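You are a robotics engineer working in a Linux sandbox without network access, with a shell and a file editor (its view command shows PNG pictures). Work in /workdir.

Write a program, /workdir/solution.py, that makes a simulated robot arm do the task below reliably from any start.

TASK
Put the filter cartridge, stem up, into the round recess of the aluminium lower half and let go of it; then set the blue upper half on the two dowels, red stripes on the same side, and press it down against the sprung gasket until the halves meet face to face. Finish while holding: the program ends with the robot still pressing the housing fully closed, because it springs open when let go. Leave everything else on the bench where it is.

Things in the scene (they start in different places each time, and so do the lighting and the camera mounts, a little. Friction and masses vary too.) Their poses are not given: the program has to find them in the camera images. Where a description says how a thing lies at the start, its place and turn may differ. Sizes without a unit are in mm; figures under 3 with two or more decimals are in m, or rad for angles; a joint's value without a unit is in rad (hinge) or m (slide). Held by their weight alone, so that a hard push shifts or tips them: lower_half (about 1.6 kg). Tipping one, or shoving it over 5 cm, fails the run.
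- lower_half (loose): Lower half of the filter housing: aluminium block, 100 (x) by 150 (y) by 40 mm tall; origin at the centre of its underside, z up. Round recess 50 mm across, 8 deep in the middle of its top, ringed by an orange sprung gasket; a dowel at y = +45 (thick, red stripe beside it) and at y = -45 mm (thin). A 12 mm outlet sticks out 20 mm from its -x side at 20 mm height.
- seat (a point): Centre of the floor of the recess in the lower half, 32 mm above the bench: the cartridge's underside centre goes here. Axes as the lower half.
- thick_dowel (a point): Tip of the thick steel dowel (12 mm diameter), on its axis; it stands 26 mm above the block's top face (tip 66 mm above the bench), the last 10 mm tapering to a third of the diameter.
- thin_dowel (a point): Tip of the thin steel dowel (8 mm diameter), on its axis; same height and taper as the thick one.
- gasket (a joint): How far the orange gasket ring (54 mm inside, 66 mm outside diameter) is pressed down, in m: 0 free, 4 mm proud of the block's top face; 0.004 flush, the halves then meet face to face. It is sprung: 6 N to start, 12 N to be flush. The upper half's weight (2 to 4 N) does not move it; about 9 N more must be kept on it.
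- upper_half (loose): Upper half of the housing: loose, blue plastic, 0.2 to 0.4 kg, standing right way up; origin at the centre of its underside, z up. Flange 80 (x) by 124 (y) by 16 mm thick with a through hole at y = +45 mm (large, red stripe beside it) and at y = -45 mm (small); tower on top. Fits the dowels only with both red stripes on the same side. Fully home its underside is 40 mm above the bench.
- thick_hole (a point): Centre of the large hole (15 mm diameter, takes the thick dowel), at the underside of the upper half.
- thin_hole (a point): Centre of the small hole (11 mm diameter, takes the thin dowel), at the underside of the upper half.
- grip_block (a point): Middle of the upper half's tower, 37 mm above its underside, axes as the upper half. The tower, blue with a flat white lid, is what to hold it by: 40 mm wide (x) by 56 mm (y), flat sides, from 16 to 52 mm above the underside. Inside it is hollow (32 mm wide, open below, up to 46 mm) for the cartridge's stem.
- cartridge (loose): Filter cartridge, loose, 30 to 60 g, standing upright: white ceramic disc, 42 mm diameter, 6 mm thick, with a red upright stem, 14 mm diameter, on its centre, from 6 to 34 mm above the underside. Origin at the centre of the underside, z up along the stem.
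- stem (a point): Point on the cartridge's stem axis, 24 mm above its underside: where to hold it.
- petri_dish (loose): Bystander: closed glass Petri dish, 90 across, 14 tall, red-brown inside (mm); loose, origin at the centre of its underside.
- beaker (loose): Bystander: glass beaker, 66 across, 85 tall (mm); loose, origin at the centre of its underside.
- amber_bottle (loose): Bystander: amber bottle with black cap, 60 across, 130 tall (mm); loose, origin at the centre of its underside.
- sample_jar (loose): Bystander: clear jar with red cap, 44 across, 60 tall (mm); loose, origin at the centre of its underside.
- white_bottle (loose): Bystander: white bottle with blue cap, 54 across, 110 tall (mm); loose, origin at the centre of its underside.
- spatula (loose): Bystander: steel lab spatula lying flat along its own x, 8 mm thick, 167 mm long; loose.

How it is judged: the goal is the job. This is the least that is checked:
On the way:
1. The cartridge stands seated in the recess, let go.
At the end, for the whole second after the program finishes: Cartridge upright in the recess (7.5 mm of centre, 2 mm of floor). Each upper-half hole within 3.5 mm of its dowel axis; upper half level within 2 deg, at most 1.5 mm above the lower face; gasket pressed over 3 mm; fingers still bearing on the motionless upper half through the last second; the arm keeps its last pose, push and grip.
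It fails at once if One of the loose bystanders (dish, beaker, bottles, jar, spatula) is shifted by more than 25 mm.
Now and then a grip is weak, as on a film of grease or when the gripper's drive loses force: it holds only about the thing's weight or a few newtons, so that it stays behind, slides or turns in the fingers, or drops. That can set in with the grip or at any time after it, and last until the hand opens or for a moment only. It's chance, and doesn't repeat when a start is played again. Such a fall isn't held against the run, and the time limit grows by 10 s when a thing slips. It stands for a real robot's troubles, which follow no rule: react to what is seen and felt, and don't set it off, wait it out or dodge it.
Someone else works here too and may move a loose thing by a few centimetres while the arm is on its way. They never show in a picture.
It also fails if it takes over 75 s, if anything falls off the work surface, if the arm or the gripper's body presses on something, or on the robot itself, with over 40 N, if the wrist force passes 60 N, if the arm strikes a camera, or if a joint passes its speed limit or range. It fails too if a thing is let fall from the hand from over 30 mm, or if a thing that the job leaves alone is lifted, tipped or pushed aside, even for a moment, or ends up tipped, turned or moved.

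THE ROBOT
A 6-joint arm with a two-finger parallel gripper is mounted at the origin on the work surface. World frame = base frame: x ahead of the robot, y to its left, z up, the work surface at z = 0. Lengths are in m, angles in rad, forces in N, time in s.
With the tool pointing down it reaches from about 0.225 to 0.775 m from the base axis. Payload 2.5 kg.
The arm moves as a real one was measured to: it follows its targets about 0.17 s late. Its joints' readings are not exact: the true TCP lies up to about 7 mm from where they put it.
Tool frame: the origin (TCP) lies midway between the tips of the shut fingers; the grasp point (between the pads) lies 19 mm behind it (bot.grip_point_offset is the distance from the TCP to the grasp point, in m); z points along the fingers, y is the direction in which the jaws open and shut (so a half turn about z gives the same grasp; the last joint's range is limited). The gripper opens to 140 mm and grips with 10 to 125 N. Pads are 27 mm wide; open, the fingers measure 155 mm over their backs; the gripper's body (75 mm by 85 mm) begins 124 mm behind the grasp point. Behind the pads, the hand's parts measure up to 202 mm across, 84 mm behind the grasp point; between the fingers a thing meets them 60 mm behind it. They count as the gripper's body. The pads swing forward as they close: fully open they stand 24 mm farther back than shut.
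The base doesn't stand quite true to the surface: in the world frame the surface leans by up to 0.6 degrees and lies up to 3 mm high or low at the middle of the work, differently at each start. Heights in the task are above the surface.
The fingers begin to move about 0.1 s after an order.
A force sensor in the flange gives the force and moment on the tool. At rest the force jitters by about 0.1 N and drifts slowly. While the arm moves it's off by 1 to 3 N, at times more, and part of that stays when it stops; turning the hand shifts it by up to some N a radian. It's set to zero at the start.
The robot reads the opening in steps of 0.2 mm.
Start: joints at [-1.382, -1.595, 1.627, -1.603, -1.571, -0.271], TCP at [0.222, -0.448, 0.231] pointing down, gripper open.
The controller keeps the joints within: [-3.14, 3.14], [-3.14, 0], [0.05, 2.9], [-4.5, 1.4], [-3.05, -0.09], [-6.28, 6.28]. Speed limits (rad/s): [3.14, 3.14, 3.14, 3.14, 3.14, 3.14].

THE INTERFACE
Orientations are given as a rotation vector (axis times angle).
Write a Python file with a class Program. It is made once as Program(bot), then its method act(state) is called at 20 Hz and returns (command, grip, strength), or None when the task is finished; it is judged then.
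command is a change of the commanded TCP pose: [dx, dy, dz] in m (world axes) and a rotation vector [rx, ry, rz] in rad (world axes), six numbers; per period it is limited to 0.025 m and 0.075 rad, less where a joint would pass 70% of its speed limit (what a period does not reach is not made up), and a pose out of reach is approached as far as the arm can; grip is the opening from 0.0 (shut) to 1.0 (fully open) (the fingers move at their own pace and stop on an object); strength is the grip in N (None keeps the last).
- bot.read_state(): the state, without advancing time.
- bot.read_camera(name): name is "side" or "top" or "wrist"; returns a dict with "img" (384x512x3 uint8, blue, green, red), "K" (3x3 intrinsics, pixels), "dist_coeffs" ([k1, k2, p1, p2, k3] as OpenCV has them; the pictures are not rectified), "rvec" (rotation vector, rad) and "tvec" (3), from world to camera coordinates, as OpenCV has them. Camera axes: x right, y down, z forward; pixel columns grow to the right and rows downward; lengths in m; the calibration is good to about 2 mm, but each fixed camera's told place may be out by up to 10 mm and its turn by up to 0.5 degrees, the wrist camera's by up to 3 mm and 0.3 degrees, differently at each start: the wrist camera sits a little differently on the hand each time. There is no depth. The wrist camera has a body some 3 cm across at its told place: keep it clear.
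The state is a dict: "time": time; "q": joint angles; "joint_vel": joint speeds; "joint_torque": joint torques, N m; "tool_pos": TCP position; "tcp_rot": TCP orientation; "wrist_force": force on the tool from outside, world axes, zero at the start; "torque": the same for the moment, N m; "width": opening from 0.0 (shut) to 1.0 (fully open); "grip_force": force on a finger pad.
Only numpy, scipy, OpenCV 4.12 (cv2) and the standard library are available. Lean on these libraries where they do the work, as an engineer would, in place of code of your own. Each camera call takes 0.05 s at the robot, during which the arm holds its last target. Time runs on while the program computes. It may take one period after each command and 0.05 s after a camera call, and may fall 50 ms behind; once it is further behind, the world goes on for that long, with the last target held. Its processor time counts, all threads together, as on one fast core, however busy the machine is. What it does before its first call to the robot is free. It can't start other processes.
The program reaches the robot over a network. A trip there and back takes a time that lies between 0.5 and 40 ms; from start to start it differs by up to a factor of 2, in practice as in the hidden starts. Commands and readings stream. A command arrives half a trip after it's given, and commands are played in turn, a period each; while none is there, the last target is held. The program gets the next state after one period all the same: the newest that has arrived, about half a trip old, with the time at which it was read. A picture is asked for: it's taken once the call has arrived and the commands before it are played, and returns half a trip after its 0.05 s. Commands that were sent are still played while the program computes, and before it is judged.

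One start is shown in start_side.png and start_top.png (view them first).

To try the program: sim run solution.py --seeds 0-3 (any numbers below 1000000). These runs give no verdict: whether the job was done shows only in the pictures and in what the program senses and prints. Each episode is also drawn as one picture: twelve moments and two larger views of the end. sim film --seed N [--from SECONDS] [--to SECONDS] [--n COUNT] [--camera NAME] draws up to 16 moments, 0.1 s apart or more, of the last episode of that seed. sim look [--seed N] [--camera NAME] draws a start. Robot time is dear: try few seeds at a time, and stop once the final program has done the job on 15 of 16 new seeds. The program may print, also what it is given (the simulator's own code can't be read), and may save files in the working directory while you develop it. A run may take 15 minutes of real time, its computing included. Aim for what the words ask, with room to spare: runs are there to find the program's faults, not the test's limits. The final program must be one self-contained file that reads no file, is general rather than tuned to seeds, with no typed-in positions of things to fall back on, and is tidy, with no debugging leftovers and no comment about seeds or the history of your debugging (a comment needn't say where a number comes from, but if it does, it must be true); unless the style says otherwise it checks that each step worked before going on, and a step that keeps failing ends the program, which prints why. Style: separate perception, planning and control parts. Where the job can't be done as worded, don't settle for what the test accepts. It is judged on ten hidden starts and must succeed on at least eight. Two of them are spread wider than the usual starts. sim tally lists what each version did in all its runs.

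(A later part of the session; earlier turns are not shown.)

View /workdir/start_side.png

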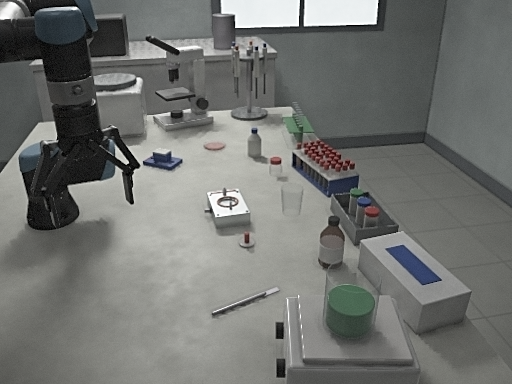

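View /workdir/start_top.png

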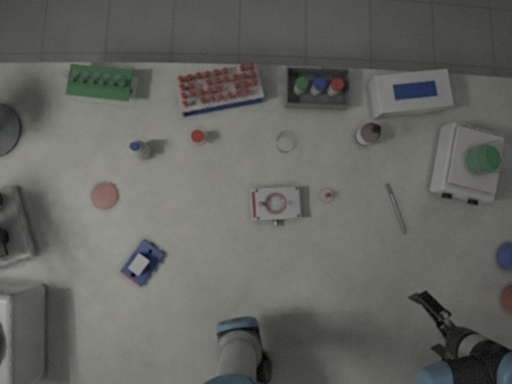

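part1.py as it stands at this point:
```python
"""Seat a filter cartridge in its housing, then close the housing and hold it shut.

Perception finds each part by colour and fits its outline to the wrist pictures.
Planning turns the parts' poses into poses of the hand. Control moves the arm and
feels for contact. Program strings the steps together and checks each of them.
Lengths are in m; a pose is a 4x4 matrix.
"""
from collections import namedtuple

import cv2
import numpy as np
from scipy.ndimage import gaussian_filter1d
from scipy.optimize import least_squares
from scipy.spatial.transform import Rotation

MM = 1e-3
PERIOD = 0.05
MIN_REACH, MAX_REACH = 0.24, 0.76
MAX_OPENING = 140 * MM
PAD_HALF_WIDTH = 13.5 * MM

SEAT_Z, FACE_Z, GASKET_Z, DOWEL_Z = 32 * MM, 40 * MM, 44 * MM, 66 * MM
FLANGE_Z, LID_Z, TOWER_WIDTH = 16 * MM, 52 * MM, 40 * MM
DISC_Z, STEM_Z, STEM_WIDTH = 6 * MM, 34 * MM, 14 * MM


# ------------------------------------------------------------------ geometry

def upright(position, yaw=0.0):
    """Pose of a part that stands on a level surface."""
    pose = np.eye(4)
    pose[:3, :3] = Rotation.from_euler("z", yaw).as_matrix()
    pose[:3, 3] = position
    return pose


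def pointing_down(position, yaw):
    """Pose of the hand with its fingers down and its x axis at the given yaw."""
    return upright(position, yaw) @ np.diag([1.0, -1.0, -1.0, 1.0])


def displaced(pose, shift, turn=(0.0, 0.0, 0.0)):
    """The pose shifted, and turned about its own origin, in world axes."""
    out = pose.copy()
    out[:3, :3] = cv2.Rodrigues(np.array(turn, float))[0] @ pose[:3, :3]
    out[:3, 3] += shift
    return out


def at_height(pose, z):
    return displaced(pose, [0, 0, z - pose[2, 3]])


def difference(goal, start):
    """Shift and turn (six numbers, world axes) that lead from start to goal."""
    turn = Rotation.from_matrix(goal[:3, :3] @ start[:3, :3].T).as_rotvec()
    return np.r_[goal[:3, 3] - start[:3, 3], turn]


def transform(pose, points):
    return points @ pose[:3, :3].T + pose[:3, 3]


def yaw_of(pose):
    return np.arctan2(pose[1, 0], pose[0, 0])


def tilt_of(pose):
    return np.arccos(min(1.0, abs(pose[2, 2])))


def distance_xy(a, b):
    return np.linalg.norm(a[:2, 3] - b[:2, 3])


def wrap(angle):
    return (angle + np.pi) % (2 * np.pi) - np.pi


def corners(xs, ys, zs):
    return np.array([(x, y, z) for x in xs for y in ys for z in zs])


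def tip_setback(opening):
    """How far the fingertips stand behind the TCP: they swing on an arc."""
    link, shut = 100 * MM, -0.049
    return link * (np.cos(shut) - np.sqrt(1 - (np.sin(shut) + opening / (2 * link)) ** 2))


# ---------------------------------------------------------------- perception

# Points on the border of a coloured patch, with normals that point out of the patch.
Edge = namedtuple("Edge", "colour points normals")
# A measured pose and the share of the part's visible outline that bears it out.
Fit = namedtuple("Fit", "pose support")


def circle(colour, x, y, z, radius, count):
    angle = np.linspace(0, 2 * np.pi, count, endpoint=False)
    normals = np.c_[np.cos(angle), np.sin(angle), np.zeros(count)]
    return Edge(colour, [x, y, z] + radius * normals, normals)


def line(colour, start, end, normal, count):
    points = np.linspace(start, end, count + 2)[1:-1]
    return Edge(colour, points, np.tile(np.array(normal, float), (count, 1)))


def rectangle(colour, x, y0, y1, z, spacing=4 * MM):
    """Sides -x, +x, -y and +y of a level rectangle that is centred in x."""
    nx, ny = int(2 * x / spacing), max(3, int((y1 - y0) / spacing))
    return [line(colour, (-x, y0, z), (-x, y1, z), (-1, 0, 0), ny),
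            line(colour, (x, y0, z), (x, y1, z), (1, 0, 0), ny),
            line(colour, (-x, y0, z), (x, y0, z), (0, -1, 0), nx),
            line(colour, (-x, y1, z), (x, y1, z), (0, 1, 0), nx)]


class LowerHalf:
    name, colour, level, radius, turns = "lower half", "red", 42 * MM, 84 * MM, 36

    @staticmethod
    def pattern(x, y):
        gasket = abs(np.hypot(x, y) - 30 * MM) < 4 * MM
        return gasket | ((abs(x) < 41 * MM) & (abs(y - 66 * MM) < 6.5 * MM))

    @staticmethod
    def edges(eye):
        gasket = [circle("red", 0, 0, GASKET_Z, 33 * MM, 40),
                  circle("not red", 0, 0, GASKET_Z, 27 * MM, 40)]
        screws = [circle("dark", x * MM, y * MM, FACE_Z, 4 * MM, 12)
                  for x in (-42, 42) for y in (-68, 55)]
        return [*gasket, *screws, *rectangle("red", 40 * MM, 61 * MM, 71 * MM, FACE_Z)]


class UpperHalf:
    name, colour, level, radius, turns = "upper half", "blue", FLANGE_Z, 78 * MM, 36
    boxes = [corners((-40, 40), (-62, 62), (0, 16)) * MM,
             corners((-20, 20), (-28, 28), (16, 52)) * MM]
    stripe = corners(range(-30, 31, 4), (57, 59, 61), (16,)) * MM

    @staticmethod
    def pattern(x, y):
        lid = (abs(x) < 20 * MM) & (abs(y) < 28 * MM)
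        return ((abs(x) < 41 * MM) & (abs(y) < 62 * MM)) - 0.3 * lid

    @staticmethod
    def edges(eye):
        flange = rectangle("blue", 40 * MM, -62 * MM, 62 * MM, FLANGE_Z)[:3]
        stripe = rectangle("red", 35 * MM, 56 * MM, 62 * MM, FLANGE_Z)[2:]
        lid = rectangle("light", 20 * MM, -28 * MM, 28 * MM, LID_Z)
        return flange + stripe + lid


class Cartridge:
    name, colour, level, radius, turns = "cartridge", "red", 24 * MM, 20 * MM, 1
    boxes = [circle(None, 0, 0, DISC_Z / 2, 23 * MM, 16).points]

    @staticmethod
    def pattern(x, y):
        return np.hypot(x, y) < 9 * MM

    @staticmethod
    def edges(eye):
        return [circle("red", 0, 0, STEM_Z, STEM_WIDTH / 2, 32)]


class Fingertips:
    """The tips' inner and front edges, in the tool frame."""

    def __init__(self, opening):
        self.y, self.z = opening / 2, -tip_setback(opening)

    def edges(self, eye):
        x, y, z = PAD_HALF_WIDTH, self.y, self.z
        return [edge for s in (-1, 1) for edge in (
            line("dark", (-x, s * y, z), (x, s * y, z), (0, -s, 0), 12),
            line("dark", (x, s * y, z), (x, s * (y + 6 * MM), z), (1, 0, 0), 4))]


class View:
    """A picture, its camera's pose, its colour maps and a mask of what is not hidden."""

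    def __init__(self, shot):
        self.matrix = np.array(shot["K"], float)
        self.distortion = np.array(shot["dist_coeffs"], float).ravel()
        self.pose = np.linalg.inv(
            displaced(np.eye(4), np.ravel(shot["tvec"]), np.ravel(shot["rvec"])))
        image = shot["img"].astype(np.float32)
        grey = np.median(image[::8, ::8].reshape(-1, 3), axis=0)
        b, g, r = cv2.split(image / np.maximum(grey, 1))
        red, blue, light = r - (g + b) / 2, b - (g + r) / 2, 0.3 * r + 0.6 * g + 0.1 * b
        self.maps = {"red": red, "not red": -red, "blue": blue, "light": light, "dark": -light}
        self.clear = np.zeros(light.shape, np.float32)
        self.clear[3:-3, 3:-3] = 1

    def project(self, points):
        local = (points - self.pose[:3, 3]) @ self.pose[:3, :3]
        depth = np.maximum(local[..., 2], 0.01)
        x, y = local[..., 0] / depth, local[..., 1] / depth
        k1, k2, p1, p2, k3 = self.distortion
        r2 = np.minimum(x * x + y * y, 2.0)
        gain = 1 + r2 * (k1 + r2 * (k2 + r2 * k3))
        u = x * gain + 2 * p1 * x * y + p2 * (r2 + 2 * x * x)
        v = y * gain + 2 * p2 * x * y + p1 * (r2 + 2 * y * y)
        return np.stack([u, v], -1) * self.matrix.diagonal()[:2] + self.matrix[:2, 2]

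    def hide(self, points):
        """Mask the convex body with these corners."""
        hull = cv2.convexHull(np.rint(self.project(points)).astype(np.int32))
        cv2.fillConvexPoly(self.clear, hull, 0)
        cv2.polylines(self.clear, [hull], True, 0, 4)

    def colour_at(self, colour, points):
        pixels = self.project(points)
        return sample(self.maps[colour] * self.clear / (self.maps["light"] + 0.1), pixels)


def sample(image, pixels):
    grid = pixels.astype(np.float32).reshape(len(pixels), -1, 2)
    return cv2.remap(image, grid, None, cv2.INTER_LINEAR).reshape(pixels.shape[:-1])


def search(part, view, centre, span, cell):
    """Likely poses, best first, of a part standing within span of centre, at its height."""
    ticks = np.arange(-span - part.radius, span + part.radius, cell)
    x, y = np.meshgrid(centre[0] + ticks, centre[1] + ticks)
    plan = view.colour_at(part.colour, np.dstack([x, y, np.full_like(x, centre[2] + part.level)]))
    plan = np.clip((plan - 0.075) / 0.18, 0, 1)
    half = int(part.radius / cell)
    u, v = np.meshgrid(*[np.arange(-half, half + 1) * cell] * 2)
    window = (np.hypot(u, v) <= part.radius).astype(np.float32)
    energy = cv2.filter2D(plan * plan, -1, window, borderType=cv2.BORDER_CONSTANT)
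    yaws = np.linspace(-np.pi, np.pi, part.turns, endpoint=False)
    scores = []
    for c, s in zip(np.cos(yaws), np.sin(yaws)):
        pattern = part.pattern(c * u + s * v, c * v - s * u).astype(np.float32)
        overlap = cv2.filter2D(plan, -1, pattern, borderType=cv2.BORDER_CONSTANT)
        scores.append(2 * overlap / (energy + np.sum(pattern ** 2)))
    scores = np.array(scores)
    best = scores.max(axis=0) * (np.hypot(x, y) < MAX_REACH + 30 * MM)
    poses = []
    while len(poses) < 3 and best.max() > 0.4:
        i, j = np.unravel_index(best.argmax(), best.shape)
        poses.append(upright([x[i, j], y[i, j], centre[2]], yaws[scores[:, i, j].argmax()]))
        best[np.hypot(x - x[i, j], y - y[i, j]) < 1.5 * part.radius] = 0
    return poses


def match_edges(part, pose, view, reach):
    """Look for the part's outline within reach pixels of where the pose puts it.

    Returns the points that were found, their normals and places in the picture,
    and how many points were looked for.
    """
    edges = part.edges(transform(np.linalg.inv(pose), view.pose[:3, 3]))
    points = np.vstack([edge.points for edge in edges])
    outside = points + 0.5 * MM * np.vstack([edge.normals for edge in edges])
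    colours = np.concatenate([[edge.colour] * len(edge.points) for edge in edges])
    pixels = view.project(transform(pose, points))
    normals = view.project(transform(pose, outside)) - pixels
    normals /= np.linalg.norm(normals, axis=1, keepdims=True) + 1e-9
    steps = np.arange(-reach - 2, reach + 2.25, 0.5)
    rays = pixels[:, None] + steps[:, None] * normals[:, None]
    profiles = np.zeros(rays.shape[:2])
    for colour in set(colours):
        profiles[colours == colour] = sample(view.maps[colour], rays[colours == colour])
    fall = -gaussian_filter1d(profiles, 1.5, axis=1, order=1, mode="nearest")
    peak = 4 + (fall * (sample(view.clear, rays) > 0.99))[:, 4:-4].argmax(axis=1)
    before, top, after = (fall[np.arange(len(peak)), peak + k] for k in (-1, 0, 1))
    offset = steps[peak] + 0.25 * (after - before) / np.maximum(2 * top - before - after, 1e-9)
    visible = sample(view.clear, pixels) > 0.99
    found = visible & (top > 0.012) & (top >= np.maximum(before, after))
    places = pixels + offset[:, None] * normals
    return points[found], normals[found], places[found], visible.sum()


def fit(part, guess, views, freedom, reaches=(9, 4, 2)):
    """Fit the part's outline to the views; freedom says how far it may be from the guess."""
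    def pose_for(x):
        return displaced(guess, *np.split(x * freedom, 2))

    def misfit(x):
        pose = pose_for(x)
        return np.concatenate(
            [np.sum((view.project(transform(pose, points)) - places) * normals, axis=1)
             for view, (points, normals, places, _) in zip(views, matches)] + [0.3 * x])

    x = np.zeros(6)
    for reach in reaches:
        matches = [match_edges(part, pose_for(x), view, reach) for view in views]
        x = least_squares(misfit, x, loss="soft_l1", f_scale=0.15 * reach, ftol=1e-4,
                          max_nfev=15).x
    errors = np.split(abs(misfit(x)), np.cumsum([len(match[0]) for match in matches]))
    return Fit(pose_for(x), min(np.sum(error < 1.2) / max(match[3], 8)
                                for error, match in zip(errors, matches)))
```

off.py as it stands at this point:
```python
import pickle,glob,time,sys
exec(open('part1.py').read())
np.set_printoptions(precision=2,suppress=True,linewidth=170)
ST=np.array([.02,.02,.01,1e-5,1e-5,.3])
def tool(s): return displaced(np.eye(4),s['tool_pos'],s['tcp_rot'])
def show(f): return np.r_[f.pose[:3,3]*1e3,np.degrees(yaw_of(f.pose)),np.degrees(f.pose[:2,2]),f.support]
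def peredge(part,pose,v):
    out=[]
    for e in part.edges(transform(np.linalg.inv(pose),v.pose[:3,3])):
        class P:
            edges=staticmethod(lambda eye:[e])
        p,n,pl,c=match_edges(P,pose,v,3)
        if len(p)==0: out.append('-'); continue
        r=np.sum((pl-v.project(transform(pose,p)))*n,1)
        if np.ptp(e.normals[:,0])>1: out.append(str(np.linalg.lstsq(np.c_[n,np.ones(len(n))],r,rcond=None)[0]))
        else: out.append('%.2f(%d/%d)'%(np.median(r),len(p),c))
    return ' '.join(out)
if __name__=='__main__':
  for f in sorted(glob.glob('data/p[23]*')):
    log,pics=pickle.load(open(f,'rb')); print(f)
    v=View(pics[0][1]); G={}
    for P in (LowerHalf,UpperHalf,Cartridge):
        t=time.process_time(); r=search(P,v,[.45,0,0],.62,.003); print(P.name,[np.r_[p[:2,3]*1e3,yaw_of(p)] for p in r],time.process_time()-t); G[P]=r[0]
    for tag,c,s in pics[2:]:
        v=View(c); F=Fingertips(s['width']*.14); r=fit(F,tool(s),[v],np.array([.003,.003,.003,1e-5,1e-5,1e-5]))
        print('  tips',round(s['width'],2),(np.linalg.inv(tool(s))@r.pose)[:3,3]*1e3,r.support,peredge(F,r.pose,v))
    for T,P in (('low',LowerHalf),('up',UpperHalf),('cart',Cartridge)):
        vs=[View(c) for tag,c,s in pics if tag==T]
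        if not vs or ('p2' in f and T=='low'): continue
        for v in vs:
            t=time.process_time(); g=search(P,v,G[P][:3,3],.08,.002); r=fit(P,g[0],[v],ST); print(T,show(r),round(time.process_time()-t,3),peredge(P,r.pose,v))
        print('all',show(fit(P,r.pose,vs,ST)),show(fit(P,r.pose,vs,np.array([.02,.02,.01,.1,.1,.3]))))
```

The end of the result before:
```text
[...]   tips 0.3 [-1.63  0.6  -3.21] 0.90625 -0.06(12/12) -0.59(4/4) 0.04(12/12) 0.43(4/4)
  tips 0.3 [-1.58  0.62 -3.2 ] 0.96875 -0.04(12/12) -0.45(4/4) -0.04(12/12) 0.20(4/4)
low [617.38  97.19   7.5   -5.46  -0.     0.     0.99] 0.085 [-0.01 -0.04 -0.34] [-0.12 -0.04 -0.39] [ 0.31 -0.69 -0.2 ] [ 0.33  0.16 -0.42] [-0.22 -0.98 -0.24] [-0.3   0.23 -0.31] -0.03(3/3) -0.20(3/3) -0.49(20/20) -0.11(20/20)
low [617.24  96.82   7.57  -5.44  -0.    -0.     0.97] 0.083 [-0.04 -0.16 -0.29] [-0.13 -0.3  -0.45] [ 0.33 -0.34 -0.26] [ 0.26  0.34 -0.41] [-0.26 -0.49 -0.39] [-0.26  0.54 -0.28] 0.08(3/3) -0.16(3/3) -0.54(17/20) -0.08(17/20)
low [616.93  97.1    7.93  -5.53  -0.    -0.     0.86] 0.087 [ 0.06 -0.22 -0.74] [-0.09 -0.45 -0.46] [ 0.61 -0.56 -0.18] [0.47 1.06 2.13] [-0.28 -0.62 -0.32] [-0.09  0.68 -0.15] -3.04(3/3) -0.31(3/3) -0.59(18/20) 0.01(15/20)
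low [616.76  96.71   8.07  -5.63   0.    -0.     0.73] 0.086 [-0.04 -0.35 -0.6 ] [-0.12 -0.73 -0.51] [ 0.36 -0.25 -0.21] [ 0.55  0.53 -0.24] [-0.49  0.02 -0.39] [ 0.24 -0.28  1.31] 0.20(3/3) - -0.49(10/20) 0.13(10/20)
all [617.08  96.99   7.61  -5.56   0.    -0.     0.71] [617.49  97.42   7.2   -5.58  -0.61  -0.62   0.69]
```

```bash
cd /workdir; sed -i 's/(-42, 42) for y in (-68, 55)/(-43, 43) for y in (-68, 56)/; s/61 \* MM, 71 \* MM/62 * MM, 72 * MM/; s/y - 66 \* MM/y - 67 * MM/' part1.py
sed -i 's/r=fit(P,g\[0\],\[v\],ST); print/r=max((fit(P,g[0]@upright([0,0,0],a),[v],ST) for a in (0,np.pi)),key=lambda r:r.support); print/' off.py; python3 off.py | grep -v tips
```

```text
data/p2_5468918.pkl
lower half [array([604.  ,  -8.  ,   0.35]), array([556.  , 118.  ,  -2.79]), array([529., 361.,   0.])] 0.6464434860000001
upper half [array([ 577. , -227. ,   -0.7]), array([ -17.  , -581.  ,   -3.14])] 0.5361143720000001
cartridge [array([500.  , 365.  ,  -3.14]), array([557.  ,  47.  ,  -3.14]), array([608.  ,  65.  ,  -3.14])] 0.05551652699999998
up [ 582.67 -247.13    5.18  141.46    0.      0.      1.  ] 0.152 -0.04(31/31) -0.16(31/31) -0.07(20/20) 0.17(17/17) 0.35(17/17) 0.15(14/14) 0.73(14/14) 0.81(10/10) 0.06(10/10)
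up [ 582.77 -246.7     5.43  141.47    0.      0.      0.93] 0.143 -0.17(30/31) -0.22(31/31) -0.03(20/20) -0.10(17/17) 0.06(17/17) 0.05(14/14) 0.77(14/14) 0.89(10/10) -0.01(10/10)
all [ 582.73 -246.88    5.23  141.46    0.      0.      0.93] [ 582.79 -247.25    4.77  141.45   -0.03    0.89    0.94]
cart [508.16 356.33  -2.88 165.03   0.     0.     1.  ] 0.075 [-0.04  0.01 -0.23]
cart [ 506.98  355.97   -2.71 -152.53    0.      0.      1.  ] 0.042 [ 0.01 -0.04 -0.04]
all [ 511.03  357.82   13.18 -130.67    0.      0.      1.  ] [ 509.5   356.37   13.06 -129.6     2.52    2.39    1.  ]
data/p3_5736056.pkl
lower half [array([475.  , -38.  ,  -0.35]), array([520.  ,  88.  ,   2.79]), array([577.  , 466.  ,  -3.14])] 0.495037897
upper half [array([ 433.  , -359.  ,   -0.52]), array([   7.  , -587.  ,   -3.14]), array([169.  ,  49.  ,  -2.97])] 0.4446152190000001
cartridge [array([632.  , 224.  ,  -3.14]), array([524.  ,  14.  ,  -3.14]), array([473.  ,  35.  ,  -3.14])] 0.05253692899999951
low [471.76 -38.4    2.14 -21.86   0.     0.     0.97] 0.18 [ 0.02  0.22 -0.07] [-0.08  0.06 -0.19] [-0.19 -1.03 -0.21] [-0.1  -0.16 -0.35] [ 0.46 -1.3  -0.35] [ 0.21 -0.15 -0.34] 0.17(3/3) 0.09(3/3) -0.46(20/20) -0.26(20/20)
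low [471.73 -38.4    2.17 -21.81  -0.     0.     0.97] 0.154 [-0.01  0.11 -0.08] [-0.11 -0.13 -0.25] [-0.06 -0.75 -0.31] [-0.18  0.13 -0.47] [ 0.55 -0.88 -0.46] [ 0.24  0.25 -0.34] -0.00(3/3) -0.04(3/3) -0.72(20/20) -0.21(18/20)
low [471.27 -38.     3.64 -21.75  -0.    -0.     0.9 ] 0.166 [ 0.07  0.14 -0.5 ] [-0.14 -0.13 -0.13] [-0.05 -0.85 -0.08] [-0.05  0.08 -0.41] [ 0.92 -1.16 -0.35] [ 0.48  0.31 -0.23] - 0.12(3/3) -0.75(17/20) -0.02(18/20)
low [471.3  -38.21   3.6  -22.16  -0.    -0.     0.75] 0.18 [-0.03  0.08 -0.54] [ 0.03 -0.3  -0.22] [-0.24 -0.7  -0.15] [0.4  0.01 0.01] [ 0.44 -0.13 -0.32] [-0.24  0.34 -1.25] 0.62(3/3) - -0.90(13/20) -0.03(13/20)
all [471.51 -38.26   3.59 -21.99  -0.    -0.     0.74] [472.03 -38.35   3.64 -22.03  -0.8    0.12   0.75]
data/p3_5737550.pkl
lower half [array([613.,  91.,   0.]), array([628.  , 223.  ,   2.97]), array([529.  , 511.  ,  -3.14])] 0.5699878319999998
upper half [array([493.  , 382.  ,  -2.62])] 0.4993661119999997
cartridge [array([ 500.  , -448.  ,   -3.14]), array([644.  , 158.  ,  -3.14]), array([590.  , 164.  ,  -3.14])] 0.05774452399999941
low [617.22  96.8    4.35  -5.4    0.     0.     0.97] 0.167 [ 0.03  0.13 -0.07] [-0.07  0.13 -0.17] [-0.17 -1.08 -0.21] [-0.17 -0.09 -0.35] [ 0.53 -1.4  -0.28] [ 0.19 -0.06 -0.28] 0.25(3/3) 0.12(3/3) -0.28(20/20) -0.25(20/20)
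low [617.14  96.86   4.62  -5.34  -0.     0.     0.96] 0.179 [ 0.    0.07 -0.05] [-0.08 -0.05 -0.24] [-0.13 -0.55 -0.24] [-0.29  0.2  -0.4 ] [ 0.51 -0.81 -0.42] [ 0.24  0.3  -0.25] 0.32(3/3) 0.16(3/3) -0.36(18/20) -0.17(17/20)
low [616.69  97.05   5.59  -5.36  -0.    -0.     0.86] 0.197 [-0.01  0.11 -0.41] [-0.14 -0.1  -0.19] [-0.   -0.78 -0.12] [-0.56  0.11  2.24] [ 0.69 -1.16 -0.35] [ 0.32  0.32 -0.11] -2.99(3/3) 0.36(3/3) -0.49(18/20) -0.05(15/20)
low [616.68  97.05   5.69  -5.65   0.    -0.     0.76] 0.166 [ 0.06  0.04 -0.29] [-0.06 -0.36 -0.23] [-0.27 -0.58 -0.18] [ 0.02  0.4  -0.18] [ 0.29 -0.24 -0.33] [ 1.52 -0.22  1.68] 0.66(3/3) - -0.41(10/20) 0.11(10/20)
all [616.92  96.9    5.7   -5.52   0.    -0.     0.76] [616.8   96.96   5.64  -5.52   0.17  -0.09   0.76]
```

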